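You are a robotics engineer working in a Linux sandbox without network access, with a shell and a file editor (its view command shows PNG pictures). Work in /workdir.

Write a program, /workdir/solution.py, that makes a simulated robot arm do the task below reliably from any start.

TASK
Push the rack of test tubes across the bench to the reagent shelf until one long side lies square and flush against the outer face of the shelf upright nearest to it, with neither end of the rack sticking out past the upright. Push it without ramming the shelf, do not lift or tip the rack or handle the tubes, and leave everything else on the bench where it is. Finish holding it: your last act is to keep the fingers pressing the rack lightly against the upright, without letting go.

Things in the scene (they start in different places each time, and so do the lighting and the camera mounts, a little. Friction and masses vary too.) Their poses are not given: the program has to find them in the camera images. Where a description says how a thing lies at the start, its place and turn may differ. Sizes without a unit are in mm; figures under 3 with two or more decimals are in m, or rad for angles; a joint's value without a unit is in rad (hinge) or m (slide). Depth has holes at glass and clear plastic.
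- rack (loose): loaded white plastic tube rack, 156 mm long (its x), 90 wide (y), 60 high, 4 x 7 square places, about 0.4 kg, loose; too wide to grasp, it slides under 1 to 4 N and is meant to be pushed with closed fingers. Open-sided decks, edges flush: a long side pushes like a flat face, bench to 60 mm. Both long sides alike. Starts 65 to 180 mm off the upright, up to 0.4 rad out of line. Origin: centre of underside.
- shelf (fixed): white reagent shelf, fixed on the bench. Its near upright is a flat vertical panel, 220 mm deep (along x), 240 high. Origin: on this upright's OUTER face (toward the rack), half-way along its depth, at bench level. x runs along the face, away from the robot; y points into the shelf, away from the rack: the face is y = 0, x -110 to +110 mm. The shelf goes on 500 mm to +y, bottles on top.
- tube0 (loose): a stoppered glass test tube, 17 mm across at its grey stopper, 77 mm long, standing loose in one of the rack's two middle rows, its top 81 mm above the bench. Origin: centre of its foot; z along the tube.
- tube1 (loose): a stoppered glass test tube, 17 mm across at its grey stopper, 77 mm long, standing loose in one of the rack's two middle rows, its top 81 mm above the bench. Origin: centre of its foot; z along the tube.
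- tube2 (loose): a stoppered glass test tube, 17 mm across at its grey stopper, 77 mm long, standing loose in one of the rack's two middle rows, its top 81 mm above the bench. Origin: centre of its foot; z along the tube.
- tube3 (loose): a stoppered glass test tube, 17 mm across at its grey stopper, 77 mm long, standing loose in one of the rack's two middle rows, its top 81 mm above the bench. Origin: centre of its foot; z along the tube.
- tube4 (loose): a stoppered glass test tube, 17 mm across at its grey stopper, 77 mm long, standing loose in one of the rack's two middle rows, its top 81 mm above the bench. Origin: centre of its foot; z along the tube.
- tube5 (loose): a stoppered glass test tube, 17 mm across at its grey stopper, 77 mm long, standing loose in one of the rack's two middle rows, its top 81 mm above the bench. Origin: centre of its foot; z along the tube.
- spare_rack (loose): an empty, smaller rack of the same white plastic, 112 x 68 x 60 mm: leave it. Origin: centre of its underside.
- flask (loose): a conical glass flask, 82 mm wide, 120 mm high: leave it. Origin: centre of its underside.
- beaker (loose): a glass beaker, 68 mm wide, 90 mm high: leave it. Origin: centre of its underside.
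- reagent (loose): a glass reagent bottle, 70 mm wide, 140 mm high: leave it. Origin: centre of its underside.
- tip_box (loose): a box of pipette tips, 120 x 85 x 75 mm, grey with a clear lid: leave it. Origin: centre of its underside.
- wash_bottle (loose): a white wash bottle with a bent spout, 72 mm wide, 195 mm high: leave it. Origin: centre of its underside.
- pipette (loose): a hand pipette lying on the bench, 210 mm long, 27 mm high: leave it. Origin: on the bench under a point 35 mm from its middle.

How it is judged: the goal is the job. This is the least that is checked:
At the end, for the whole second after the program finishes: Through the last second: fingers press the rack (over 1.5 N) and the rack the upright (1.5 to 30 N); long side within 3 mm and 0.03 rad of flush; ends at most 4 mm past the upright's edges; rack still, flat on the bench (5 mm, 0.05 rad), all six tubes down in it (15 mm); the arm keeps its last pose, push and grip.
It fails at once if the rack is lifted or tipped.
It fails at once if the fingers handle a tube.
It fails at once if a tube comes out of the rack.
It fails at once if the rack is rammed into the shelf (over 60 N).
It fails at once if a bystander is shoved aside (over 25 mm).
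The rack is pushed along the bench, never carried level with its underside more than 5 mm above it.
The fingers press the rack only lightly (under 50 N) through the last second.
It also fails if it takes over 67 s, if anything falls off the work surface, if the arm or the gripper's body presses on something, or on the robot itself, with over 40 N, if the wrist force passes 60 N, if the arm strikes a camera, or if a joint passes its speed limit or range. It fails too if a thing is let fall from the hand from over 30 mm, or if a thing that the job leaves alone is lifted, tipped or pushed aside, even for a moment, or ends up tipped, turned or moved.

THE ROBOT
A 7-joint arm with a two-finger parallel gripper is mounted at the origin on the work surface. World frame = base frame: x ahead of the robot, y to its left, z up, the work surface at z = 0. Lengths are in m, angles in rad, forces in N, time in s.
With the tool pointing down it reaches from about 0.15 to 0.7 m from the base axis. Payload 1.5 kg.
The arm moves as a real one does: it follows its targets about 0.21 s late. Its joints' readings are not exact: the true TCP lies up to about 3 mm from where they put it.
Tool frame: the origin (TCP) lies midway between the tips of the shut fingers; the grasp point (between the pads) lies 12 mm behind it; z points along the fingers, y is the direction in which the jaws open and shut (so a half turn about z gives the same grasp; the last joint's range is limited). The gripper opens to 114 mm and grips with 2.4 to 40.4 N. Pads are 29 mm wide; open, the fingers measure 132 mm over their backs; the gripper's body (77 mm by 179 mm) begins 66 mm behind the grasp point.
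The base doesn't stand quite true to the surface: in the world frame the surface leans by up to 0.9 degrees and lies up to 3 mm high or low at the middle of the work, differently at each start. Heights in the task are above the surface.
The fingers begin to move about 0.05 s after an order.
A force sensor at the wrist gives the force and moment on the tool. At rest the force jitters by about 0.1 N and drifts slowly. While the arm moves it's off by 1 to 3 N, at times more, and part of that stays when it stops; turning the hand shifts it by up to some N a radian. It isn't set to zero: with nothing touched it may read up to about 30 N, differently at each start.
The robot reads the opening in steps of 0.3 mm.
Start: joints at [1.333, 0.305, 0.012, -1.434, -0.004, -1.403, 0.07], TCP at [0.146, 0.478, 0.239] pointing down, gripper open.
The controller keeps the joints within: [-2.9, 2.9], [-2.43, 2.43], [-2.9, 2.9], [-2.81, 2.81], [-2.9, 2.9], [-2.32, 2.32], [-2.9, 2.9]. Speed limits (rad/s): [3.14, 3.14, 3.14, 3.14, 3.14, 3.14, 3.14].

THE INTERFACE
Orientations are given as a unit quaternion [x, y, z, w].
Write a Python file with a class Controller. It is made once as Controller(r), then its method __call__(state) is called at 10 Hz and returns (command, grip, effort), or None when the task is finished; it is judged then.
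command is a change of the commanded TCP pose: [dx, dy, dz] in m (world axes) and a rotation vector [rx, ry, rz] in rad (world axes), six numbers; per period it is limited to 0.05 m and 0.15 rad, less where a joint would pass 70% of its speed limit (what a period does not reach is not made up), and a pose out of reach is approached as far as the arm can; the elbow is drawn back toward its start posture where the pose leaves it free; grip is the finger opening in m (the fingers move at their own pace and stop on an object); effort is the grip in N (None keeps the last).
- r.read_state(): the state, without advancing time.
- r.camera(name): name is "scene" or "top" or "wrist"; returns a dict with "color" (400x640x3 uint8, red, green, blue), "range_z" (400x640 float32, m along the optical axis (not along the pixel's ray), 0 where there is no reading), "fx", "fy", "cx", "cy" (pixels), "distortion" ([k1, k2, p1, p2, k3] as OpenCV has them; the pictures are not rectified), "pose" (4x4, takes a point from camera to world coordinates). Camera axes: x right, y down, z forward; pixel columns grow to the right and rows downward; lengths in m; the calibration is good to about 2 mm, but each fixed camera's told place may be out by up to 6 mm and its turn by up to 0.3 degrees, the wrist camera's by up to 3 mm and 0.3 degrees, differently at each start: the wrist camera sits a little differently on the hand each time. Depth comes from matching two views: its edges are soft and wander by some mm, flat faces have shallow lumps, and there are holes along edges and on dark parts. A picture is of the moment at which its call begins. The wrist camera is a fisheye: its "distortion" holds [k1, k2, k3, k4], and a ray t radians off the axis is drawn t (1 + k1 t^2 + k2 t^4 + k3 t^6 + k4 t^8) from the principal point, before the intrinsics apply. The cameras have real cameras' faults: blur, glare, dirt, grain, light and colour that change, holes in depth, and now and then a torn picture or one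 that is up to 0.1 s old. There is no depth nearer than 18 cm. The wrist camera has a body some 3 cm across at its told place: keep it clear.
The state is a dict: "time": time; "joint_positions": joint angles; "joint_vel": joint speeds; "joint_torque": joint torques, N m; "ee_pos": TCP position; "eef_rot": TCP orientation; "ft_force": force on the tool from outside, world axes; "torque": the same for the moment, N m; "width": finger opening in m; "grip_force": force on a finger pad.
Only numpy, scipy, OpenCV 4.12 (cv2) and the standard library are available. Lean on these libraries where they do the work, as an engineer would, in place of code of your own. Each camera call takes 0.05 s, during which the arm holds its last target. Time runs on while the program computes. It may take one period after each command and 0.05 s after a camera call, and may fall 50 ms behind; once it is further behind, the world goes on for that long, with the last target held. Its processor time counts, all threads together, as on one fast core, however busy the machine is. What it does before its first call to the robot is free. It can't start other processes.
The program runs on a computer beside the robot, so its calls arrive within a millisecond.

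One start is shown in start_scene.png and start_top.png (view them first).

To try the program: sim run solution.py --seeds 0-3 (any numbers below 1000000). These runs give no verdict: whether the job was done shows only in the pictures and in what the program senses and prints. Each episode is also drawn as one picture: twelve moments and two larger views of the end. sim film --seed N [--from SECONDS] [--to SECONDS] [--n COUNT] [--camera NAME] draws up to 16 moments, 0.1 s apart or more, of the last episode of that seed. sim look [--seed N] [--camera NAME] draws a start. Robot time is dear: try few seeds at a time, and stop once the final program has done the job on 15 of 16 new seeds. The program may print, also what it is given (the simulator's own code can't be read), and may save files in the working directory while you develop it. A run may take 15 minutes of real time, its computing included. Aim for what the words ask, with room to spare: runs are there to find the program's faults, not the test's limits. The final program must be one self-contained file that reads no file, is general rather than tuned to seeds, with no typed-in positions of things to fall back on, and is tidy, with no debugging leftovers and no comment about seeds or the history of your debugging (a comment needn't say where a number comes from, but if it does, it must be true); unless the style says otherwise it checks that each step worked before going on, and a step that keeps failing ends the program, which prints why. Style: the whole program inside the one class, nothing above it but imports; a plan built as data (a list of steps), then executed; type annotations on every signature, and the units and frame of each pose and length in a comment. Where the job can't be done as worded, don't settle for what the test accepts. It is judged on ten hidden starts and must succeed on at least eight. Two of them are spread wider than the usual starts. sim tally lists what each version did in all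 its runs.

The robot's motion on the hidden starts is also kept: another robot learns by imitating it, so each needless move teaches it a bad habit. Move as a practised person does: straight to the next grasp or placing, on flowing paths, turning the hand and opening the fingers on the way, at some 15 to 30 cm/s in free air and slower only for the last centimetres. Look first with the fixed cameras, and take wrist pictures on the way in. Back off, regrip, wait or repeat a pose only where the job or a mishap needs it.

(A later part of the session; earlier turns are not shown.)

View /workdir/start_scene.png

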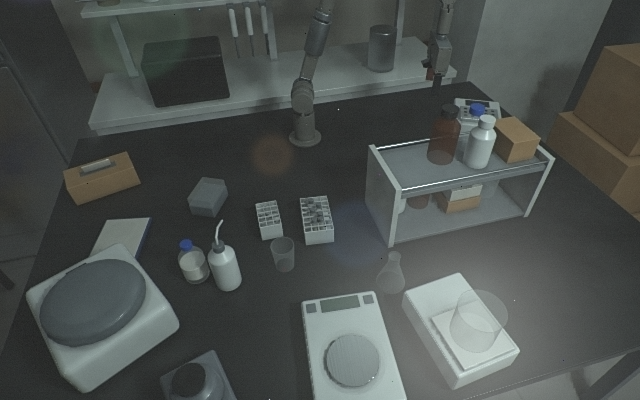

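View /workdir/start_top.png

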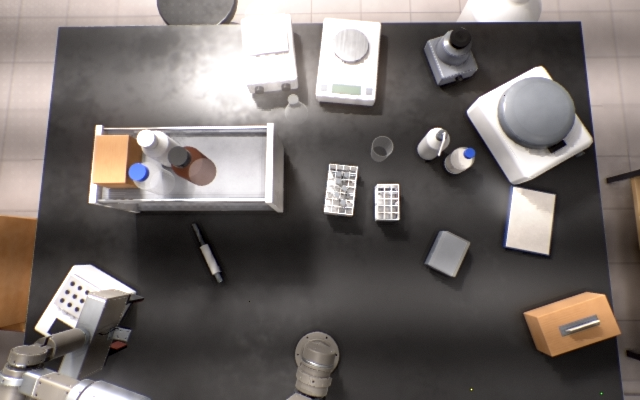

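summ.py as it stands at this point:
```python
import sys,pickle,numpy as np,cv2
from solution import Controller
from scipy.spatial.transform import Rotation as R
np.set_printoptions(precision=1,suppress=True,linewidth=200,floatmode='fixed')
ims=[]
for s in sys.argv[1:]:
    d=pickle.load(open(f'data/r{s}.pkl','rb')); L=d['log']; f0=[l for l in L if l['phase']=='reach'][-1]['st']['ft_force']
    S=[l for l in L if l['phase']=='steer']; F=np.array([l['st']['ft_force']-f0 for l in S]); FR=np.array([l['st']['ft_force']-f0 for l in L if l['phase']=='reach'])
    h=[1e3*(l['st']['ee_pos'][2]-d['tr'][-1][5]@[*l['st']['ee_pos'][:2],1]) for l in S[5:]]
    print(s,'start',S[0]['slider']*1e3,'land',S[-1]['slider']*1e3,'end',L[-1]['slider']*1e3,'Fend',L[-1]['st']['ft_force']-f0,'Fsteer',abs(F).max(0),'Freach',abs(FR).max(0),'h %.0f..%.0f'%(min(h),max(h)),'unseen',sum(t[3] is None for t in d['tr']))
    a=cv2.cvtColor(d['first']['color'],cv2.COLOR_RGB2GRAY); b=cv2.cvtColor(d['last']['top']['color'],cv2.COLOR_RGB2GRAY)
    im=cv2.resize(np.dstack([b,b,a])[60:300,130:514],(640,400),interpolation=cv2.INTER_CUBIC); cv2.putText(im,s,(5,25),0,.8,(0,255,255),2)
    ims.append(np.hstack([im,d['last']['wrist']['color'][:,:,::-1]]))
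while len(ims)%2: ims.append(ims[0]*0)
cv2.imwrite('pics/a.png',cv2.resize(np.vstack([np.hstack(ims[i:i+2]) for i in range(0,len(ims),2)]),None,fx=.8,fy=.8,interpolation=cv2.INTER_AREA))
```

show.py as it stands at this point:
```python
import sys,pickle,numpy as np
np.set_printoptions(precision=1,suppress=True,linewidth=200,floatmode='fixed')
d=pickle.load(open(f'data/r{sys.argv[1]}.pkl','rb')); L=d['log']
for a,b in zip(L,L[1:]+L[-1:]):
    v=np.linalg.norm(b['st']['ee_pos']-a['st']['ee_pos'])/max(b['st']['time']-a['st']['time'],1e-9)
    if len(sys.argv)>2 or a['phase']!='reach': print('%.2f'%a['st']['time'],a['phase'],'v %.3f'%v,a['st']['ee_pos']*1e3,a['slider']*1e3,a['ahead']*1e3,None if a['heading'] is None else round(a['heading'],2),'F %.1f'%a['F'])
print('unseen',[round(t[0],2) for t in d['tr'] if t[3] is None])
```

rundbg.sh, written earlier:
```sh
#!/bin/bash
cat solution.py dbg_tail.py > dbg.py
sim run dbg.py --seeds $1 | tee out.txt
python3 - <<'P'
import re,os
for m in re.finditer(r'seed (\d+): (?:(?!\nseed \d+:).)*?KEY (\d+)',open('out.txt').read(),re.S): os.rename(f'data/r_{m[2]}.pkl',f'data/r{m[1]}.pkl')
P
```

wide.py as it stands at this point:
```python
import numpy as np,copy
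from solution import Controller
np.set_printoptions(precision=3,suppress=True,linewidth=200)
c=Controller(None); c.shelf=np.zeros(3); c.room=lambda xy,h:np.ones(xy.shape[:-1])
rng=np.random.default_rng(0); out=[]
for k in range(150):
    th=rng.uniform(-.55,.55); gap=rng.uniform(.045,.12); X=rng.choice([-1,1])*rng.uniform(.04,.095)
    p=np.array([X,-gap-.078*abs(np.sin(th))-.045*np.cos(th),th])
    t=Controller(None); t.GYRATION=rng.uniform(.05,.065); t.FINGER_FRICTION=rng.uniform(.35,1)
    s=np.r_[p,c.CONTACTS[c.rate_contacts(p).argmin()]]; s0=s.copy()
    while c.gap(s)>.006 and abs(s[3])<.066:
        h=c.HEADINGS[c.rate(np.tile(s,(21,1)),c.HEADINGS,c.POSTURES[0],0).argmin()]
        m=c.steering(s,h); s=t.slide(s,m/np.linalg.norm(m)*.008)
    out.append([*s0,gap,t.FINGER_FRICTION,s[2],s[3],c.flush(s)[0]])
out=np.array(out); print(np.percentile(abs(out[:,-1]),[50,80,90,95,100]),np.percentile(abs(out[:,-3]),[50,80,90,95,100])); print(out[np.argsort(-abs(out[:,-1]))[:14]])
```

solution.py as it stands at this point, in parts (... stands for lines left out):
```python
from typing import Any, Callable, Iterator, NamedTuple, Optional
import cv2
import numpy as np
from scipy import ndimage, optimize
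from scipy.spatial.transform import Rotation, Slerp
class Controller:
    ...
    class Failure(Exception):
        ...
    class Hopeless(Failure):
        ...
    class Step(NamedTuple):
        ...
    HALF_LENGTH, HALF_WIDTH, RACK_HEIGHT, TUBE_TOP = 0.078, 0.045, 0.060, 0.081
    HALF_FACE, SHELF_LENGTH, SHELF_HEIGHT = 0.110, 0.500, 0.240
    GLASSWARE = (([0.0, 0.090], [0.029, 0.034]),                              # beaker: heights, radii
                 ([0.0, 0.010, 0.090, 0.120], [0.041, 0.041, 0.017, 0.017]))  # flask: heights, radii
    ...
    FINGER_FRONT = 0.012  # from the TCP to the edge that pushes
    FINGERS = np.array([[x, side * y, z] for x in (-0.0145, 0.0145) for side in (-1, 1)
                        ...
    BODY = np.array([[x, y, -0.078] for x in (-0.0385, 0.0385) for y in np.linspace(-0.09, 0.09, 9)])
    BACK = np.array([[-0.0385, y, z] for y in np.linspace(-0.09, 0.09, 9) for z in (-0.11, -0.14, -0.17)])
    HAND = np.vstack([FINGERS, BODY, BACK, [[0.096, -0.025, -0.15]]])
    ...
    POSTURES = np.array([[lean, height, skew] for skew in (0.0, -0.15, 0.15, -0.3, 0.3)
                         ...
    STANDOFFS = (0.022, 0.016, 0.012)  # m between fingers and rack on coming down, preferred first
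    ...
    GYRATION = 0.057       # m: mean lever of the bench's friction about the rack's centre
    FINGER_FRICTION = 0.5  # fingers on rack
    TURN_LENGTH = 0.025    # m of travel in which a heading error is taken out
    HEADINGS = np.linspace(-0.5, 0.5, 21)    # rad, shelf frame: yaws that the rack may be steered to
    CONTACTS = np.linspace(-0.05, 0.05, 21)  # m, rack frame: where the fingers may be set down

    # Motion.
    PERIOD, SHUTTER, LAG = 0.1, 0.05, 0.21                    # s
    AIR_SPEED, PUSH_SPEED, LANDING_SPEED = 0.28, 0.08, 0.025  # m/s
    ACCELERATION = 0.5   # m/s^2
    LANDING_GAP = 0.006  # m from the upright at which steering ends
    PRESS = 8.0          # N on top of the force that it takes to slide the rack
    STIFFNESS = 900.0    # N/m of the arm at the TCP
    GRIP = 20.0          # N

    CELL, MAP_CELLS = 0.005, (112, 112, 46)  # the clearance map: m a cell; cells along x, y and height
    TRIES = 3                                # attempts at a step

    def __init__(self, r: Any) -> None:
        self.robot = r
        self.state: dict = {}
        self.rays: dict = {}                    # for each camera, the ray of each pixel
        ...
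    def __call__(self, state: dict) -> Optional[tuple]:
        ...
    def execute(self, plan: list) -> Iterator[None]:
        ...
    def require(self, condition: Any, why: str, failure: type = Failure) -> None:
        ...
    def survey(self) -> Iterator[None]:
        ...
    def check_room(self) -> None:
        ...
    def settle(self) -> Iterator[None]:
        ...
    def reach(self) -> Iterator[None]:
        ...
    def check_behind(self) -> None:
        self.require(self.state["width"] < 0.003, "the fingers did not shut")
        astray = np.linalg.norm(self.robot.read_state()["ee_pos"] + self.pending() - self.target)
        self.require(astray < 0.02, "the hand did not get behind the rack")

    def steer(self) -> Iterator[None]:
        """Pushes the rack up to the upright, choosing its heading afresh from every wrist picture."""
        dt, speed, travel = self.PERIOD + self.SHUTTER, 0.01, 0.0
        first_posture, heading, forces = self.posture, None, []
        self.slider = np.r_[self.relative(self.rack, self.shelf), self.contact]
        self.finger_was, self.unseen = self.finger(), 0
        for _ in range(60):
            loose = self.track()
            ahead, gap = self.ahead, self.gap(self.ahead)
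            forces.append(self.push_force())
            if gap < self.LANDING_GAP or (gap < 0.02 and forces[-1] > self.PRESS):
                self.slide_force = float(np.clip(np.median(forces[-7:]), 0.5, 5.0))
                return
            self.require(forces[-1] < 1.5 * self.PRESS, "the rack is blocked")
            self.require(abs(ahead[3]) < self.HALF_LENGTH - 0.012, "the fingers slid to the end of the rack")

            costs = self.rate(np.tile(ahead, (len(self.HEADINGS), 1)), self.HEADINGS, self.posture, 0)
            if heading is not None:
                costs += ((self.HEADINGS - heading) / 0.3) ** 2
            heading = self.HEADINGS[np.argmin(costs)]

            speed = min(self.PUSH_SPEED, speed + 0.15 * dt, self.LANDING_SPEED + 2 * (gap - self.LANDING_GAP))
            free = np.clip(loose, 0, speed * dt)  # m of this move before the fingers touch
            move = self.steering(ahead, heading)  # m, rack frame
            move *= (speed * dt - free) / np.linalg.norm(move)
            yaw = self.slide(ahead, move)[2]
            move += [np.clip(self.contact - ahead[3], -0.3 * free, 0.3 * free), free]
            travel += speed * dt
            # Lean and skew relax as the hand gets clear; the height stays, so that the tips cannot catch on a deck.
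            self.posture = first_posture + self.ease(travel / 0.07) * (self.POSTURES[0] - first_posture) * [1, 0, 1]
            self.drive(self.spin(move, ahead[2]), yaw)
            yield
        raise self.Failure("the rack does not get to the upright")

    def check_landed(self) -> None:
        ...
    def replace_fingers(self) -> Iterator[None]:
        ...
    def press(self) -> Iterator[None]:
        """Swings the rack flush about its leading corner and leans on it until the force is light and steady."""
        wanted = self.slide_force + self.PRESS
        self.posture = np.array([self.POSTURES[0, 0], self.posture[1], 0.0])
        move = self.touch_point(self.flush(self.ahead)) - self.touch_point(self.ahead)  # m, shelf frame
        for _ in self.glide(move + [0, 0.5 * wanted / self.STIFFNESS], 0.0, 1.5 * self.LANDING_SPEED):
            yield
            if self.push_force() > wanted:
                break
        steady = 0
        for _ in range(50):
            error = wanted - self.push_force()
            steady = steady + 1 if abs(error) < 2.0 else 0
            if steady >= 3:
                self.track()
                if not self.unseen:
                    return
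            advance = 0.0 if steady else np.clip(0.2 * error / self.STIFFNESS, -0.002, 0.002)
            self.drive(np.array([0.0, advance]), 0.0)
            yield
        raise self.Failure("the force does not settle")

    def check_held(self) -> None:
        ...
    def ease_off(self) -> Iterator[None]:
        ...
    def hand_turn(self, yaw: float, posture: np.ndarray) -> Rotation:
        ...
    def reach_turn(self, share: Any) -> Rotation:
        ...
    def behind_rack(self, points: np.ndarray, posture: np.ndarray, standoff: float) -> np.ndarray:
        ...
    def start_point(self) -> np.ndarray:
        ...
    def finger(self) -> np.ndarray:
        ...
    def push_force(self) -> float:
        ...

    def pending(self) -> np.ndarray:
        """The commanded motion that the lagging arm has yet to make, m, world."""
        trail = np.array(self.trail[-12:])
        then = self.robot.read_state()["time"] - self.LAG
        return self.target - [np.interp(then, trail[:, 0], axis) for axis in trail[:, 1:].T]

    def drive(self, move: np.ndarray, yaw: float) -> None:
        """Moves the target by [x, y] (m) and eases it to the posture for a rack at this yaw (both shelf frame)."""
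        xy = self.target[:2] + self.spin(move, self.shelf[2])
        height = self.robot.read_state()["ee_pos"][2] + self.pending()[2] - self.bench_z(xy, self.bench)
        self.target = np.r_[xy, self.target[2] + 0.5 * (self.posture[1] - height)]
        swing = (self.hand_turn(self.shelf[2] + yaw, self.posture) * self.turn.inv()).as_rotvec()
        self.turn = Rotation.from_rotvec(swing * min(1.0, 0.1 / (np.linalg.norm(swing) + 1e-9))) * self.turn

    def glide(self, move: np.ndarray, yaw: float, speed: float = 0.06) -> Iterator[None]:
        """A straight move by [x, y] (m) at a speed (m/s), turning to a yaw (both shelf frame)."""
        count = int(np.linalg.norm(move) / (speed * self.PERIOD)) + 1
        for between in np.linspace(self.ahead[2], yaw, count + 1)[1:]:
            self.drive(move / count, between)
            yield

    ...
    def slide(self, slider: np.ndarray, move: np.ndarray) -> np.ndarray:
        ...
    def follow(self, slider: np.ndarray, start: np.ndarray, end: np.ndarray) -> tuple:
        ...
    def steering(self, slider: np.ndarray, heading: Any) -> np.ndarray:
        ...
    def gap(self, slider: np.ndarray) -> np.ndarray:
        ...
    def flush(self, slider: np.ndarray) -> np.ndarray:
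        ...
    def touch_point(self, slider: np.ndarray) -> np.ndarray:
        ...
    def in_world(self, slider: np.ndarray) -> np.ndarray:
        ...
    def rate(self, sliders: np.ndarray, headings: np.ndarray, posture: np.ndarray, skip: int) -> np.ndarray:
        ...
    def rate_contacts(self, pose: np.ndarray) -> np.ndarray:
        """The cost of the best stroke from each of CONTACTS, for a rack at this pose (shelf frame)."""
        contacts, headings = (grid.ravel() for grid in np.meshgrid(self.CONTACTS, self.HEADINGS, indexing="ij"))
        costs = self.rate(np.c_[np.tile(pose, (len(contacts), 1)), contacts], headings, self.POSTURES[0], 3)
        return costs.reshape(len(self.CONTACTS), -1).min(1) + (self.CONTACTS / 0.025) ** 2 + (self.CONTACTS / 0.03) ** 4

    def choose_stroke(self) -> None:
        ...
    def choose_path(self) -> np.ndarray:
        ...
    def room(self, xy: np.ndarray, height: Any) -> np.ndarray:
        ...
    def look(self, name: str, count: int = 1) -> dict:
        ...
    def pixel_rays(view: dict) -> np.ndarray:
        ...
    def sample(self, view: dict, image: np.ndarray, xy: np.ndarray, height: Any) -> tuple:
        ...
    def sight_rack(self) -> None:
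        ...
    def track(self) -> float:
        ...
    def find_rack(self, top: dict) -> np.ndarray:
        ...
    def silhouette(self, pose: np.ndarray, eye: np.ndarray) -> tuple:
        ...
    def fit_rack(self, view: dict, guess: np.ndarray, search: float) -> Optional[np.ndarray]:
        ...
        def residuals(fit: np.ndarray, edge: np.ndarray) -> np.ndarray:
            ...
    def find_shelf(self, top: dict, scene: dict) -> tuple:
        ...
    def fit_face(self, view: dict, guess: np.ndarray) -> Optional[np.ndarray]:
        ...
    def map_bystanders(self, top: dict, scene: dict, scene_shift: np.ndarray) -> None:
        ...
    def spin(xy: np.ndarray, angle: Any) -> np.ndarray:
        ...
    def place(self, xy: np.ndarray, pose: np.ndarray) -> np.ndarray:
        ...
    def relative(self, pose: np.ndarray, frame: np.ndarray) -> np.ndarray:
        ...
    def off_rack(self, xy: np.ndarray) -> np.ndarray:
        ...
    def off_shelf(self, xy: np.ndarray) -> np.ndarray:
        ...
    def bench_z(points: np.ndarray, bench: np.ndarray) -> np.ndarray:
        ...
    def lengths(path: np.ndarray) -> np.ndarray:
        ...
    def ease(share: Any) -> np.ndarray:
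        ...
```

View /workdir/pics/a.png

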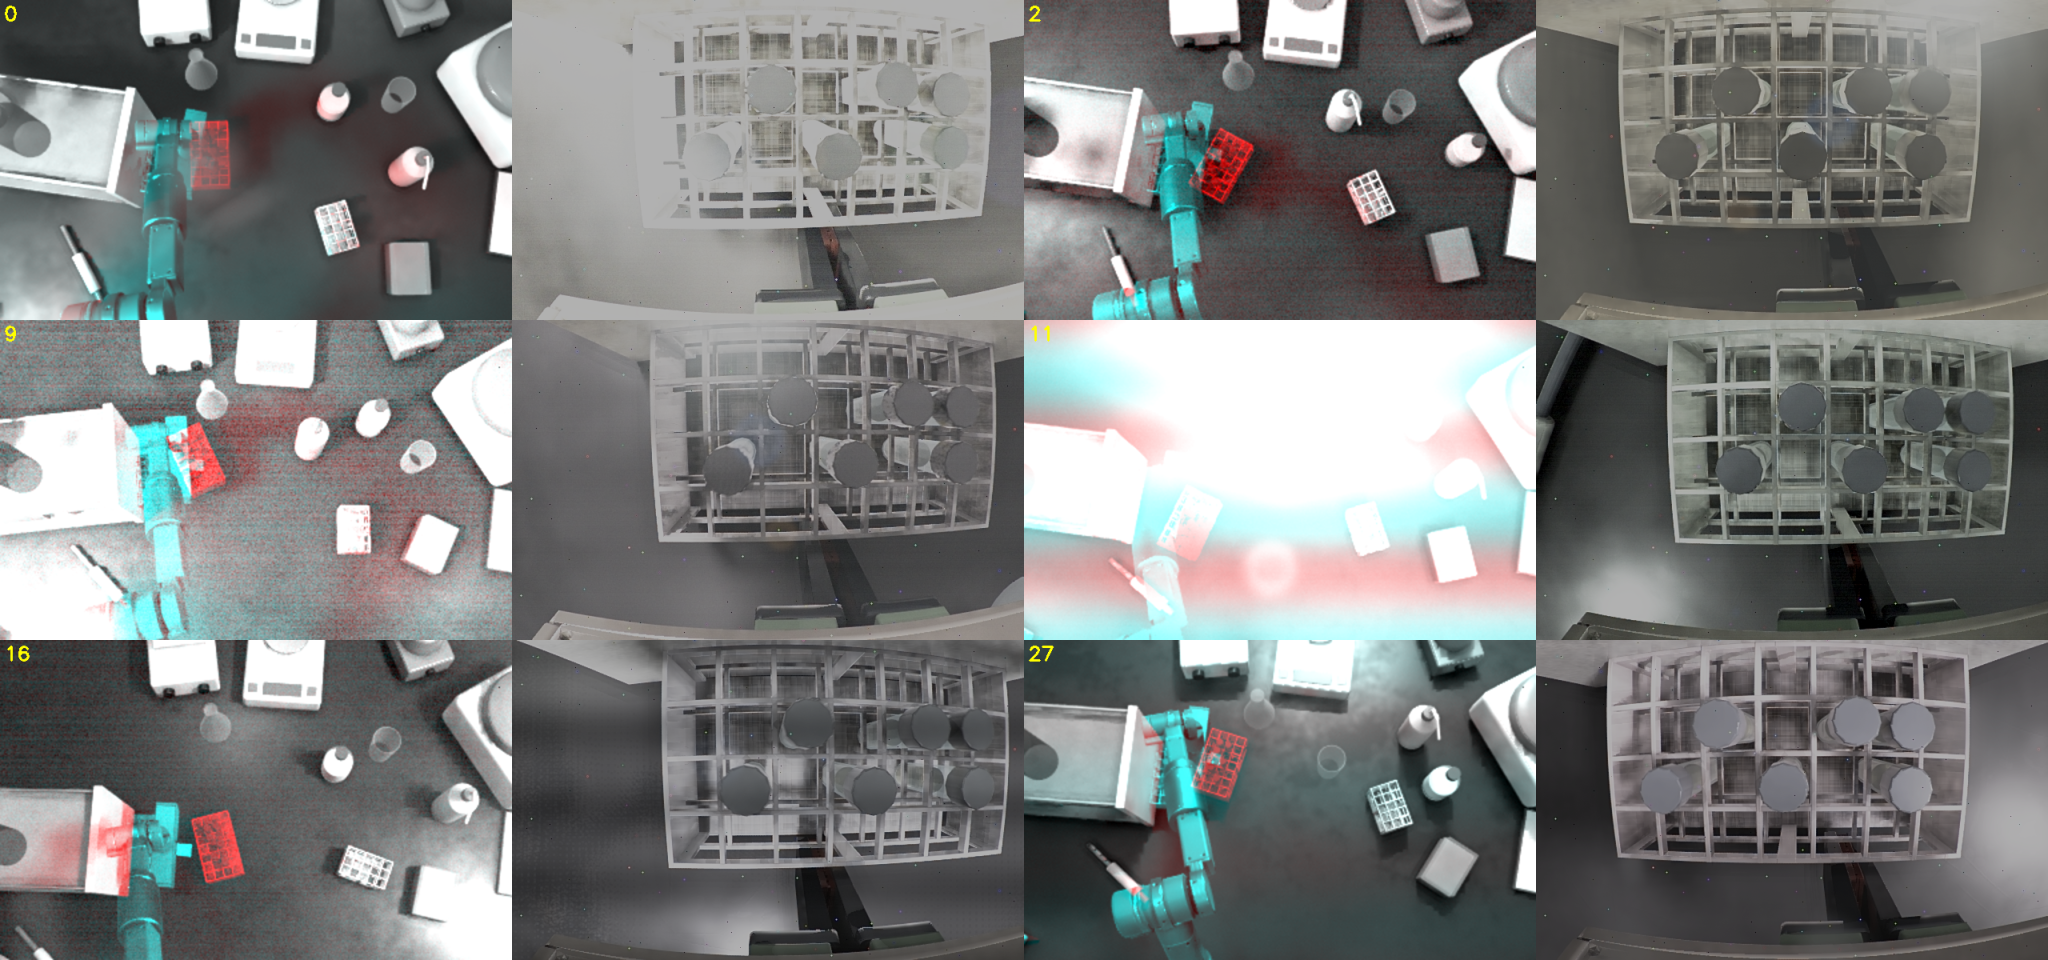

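```bash
cd /workdir; python3 - <<'E'
s=open('solution.py').read()
def rep(a,b):
    global s
    assert s.count(a)==1,(s.count(a),a)
    s=s.replace(a,b)
rep('''    def drive(self, move: np.ndarray, yaw: float) -> None:
        """Moves the target by [x, y] (m) and eases it to the posture for a rack at this yaw (both shelf frame)."""
        xy = self.target[:2] + self.spin(move, self.shelf[2])
        height = self.robot.read_state()["ee_pos"][2] + self.pending()[2] - self.bench_z(xy, self.bench)
        self.target = np.r_[xy, self.target[2] + 0.5 * (self.posture[1] - height)]
''','''    def expected(self) -> np.ndarray:
        """Where the TCP will read once the arm has caught up with its target, m, world."""
        return self.robot.read_state()["ee_pos"] + self.pending()

    def drive(self, move: np.ndarray, rise: float, yaw: float) -> None:
        """Moves the target by [x, y] and up by a rise (m), and turns it to push a rack at this yaw (shelf frame)."""
        self.target = self.target + np.r_[self.spin(move, self.shelf[2]), rise]
''')
rep('''        astray = np.linalg.norm(self.robot.read_state()["ee_pos"] + self.pending() - self.target)
        self.require(astray < 0.02, "the hand did not get behind the rack")''','''        self.require(np.linalg.norm(self.expected() - self.target) < 0.02, "the hand did not get behind the rack")''')
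rep("            self.drive(self.spin(move, ahead[2]), yaw)\n","""            height = self.expected()[2] - self.bench_z(self.target, self.bench)
            self.drive(self.spin(move, ahead[2]), 0.5 * (self.posture[1] - height), yaw)
""")
rep("self.drive(move / count, between)","self.drive(move / count, 0.0, between)")
rep('''            steady = steady + 1 if abs(error) < 2.0 else 0
''','''            # Bearing down a little keeps the fingers from lifting the rack as the arm flexes.
            excess = self.state["ft_force"][2] - self.free_force[2] - 0.2 * self.push_force()
            steady = steady + 1 if abs(error) < 2.0 and excess > -2.5 else 0
''')
rep('''            advance = 0.0 if steady else np.clip(0.2 * error / self.STIFFNESS, -0.002, 0.002)
            self.drive(np.array([0.0, advance]), 0.0)
''','''            advance = 0.0 if abs(error) < 2.0 else np.clip(0.2 * error / self.STIFFNESS, -0.002, 0.002)
            self.drive(np.array([0.0, advance]), 0.2 * excess / self.VERTICAL_STIFFNESS, 0.0)
''')
rep("    STIFFNESS = 900.0    # N/m of the arm at the TCP\n    GRIP = 20.0          # N\n","    GRIP = 20.0          # N\n    STIFFNESS, VERTICAL_STIFFNESS = 900.0, 3000.0  # N/m of the arm at the TCP\n")
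open('solution.py','w').write(s)
E
sed -e 's/uniform(-.55,.55)/uniform(-.45,.45)/; s/uniform(.045,.12)/uniform(.06,.13)/; s/uniform(.04,.095)/uniform(.04,.07)/; s/uniform(.35,1)/uniform(.38,.6)/' wide.py > wide2.py; python3 wide2.py | head -4
cp solution.py /tmp/keep.py; sed -i 's|(self.CONTACTS / 0.025) \*\* 2 + (self.CONTACTS / 0.03) \*\* 4|(self.CONTACTS / 0.03) ** 2|' solution.py; python3 wide2.py | head -4; python3 wide.py | head -1;  cp /tmp/keep.py solution.py
cat >> show.py <<'E'
f0=[l for l in L if l['phase']=='reach'][-1]['st']['ft_force']
for l in L:
    if l['phase']=='press': print('%.2f'%l['st']['time'],l['st']['ee_pos']*1e3,l['target']*1e3,l['st']['ft_force']-f0)
E
./rundbg.sh 16,20 | grep -v drawn;  python3 summ.py 16 20; python3 show.py 16 | tail -16;  python3 show.py 20 | tail -14
```

```text
[0.006 0.013 0.017 0.018 0.031] [0.058 0.203 0.267 0.295 0.375]
[[ 0.07  -0.127 -0.27   0.05   0.062  0.407  0.312  0.046  0.031]
 [-0.067 -0.131  0.283 -0.05   0.066  0.423 -0.318 -0.047 -0.029]
 [-0.067 -0.179  0.39  -0.03   0.108  0.389 -0.228 -0.016 -0.02 ]
[0.005 0.011 0.014 0.017 0.031] [0.059 0.204 0.278 0.314 0.375]
[[ 0.07  -0.127 -0.27   0.05   0.062  0.407  0.312  0.046  0.031]
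 [-0.067 -0.131  0.283 -0.05   0.066  0.423 -0.318 -0.047 -0.029]
 [-0.066 -0.124 -0.101 -0.03   0.072  0.391 -0.224 -0.02  -0.02 ]
[0.009 0.022 0.031 0.037 0.069] [0.197 0.395 0.444 0.507 0.609]
seed 16: ran (9.32 s, 0.17 s of it while the program computed)
  peaks (forces smoothed over 0.04 s; joint_speed as a share of its limit): {'wrist_N': 10.03, 'joint_speed': 0.5}
  printed:
    Holding the rack with 9.9 N, +6 mm off centre, +0.001 rad off square, gap -0.6 mm.
    KEY 4110105811 [('survey', 0.0), ('reach', 0.42), ('steer', 3.73), ('press', 6.78)] contact -0.0050000000000000044 0.022 [0.14  0.016 0.   ] room 0.108
seed 20: ran (9.52 s, 0.17 s of it while the program computed)
  peaks (forces smoothed over 0.04 s; joint_speed as a share of its limit): {'wrist_N': 9.91, 'joint_speed': 0.45}
  printed:
    Holding the rack with 7.3 N, -8 mm off centre, +0.012 rad off square, gap -2.3 mm.
    KEY 1743548787 [('survey', 0.0), ('reach', 0.42), ('steer', 4.02), ('press', 7.07)] contact -0.010000000000000002 0.012 [0.14 0.04 0.  ] room 0.010
2 run
16 start [  12.8 -223.6  284.4    0.2] land [  9.2 -62.9  83.9 -10.6] end [  6.4 -44.4   0.6 -11.6] Fend [-0.7 -9.9  0.9] Fsteer [1.0 1.6 1.4] Freach [1.6 1.6 1.3] h 15..18 unseen 0
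20 start [  -8.4 -217.7  400.3  -11.5] land [-12.3 -61.1   1.3 -10.9] end [ -7.7 -43.7  12.3 -10.2] Fend [-0.9 -7.3  3.6] Fsteer [2.0 1.6 1.6] Freach [3.1 3.7 1.0] h 36..47 unseen 0
7.67 press v 0.001 [447.6 191.6  17.7] [  9.5 -56.1  68.7 -10.5] [  8.0 -52.1  38.0 -10.5] None F 9.5
7.78 press v 0.000 [447.7 191.5  17.6] [  9.5 -56.1  68.7 -10.5] [  8.0 -52.1  38.0 -10.5] None F 9.7
7.88 press v 0.000 [447.7 191.5  17.6] [  6.4 -44.4   0.6 -11.6] [  6.4 -44.4   0.6 -11.6] None F 9.9
unseen []
6.72 [455.0 178.4  20.4] [445.8 188.7  18.4] [-0.5 -0.5  0.9]
6.88 [452.0 182.4  18.1] [445.0 191.8  18.4] [-0.1 -1.1  0.6]
6.97 [450.4 184.6  17.3] [444.3 194.9  18.4] [-0.1 -1.4  0.9]
7.08 [449.1 187.4  17.4] [443.5 198.0  18.4] [ 0.3 -0.9 -0.3]
7.17 [447.6 190.6  17.5] [443.6 199.8  18.3] [-0.4 -0.6 -1.1]
7.28 [447.7 191.4  17.6] [443.6 200.9  18.1] [ 0.4 -3.7 -2.4]
7.38 [447.6 191.4  17.7] [443.7 202.0  17.8] [ 0.3 -3.9 -3.3]
7.47 [447.6 191.5  17.7] [443.7 202.0  17.6] [ 0.1 -7.7 -2.6]
7.58 [447.6 191.5  17.7] [443.7 202.0  17.3] [ 0.0 -9.0 -1.5]
7.67 [447.6 191.6  17.7] [443.7 202.0  17.2] [-0.2 -9.5 -0.6]
7.78 [447.7 191.5  17.6] [443.7 202.0  17.1] [-0.3 -9.7  0.2]
7.88 [447.7 191.5  17.6] [443.7 202.0  17.1] [-0.7 -9.9  0.9]
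7.97 press v 0.000 [633.8 115.4  42.9] [-10.1 -53.7   7.5 -10.7] [ -8.1 -49.3  21.5 -10.7] None F 7.1
8.07 press v 0.000 [633.8 115.4  43.0] [ -7.7 -43.7  12.3 -10.2] [ -7.7 -43.7  12.3 -10.2] None F 7.3
unseen []
7.02 [630.8 105.5  43.4] [633.0 116.9  43.7] [0.8 0.7 1.7]
7.17 [633.1 110.4  43.5] [632.3 119.9  43.7] [1.2 0.9 0.7]
7.27 [633.7 112.6  43.5] [631.7 123.0  43.7] [0.9 0.7 0.1]
7.37 [633.5 115.2  43.4] [631.7 125.0  43.8] [1.0 0.5 1.0]
7.47 [633.5 115.3  43.3] [631.7 126.8  43.9] [-0.0 -0.5  1.5]
7.57 [633.6 115.4  43.1] [631.7 128.0  44.1] [-1.3 -3.2  3.5]
7.67 [633.8 115.4  42.8] [631.7 128.8  44.3] [-0.9 -4.8  4.4]
7.77 [633.8 115.4  42.9] [631.7 129.4  44.5] [-1.2 -5.8  4.2]
7.87 [633.8 115.4  42.9] [631.7 129.4  44.7] [-1.0 -6.6  3.9]
7.97 [633.8 115.4  42.9] [631.7 129.4  44.8] [-1.1 -7.1  3.8]
8.07 [633.8 115.4  43.0] [631.7 129.4  44.8] [-0.9 -7.3  3.6]
```

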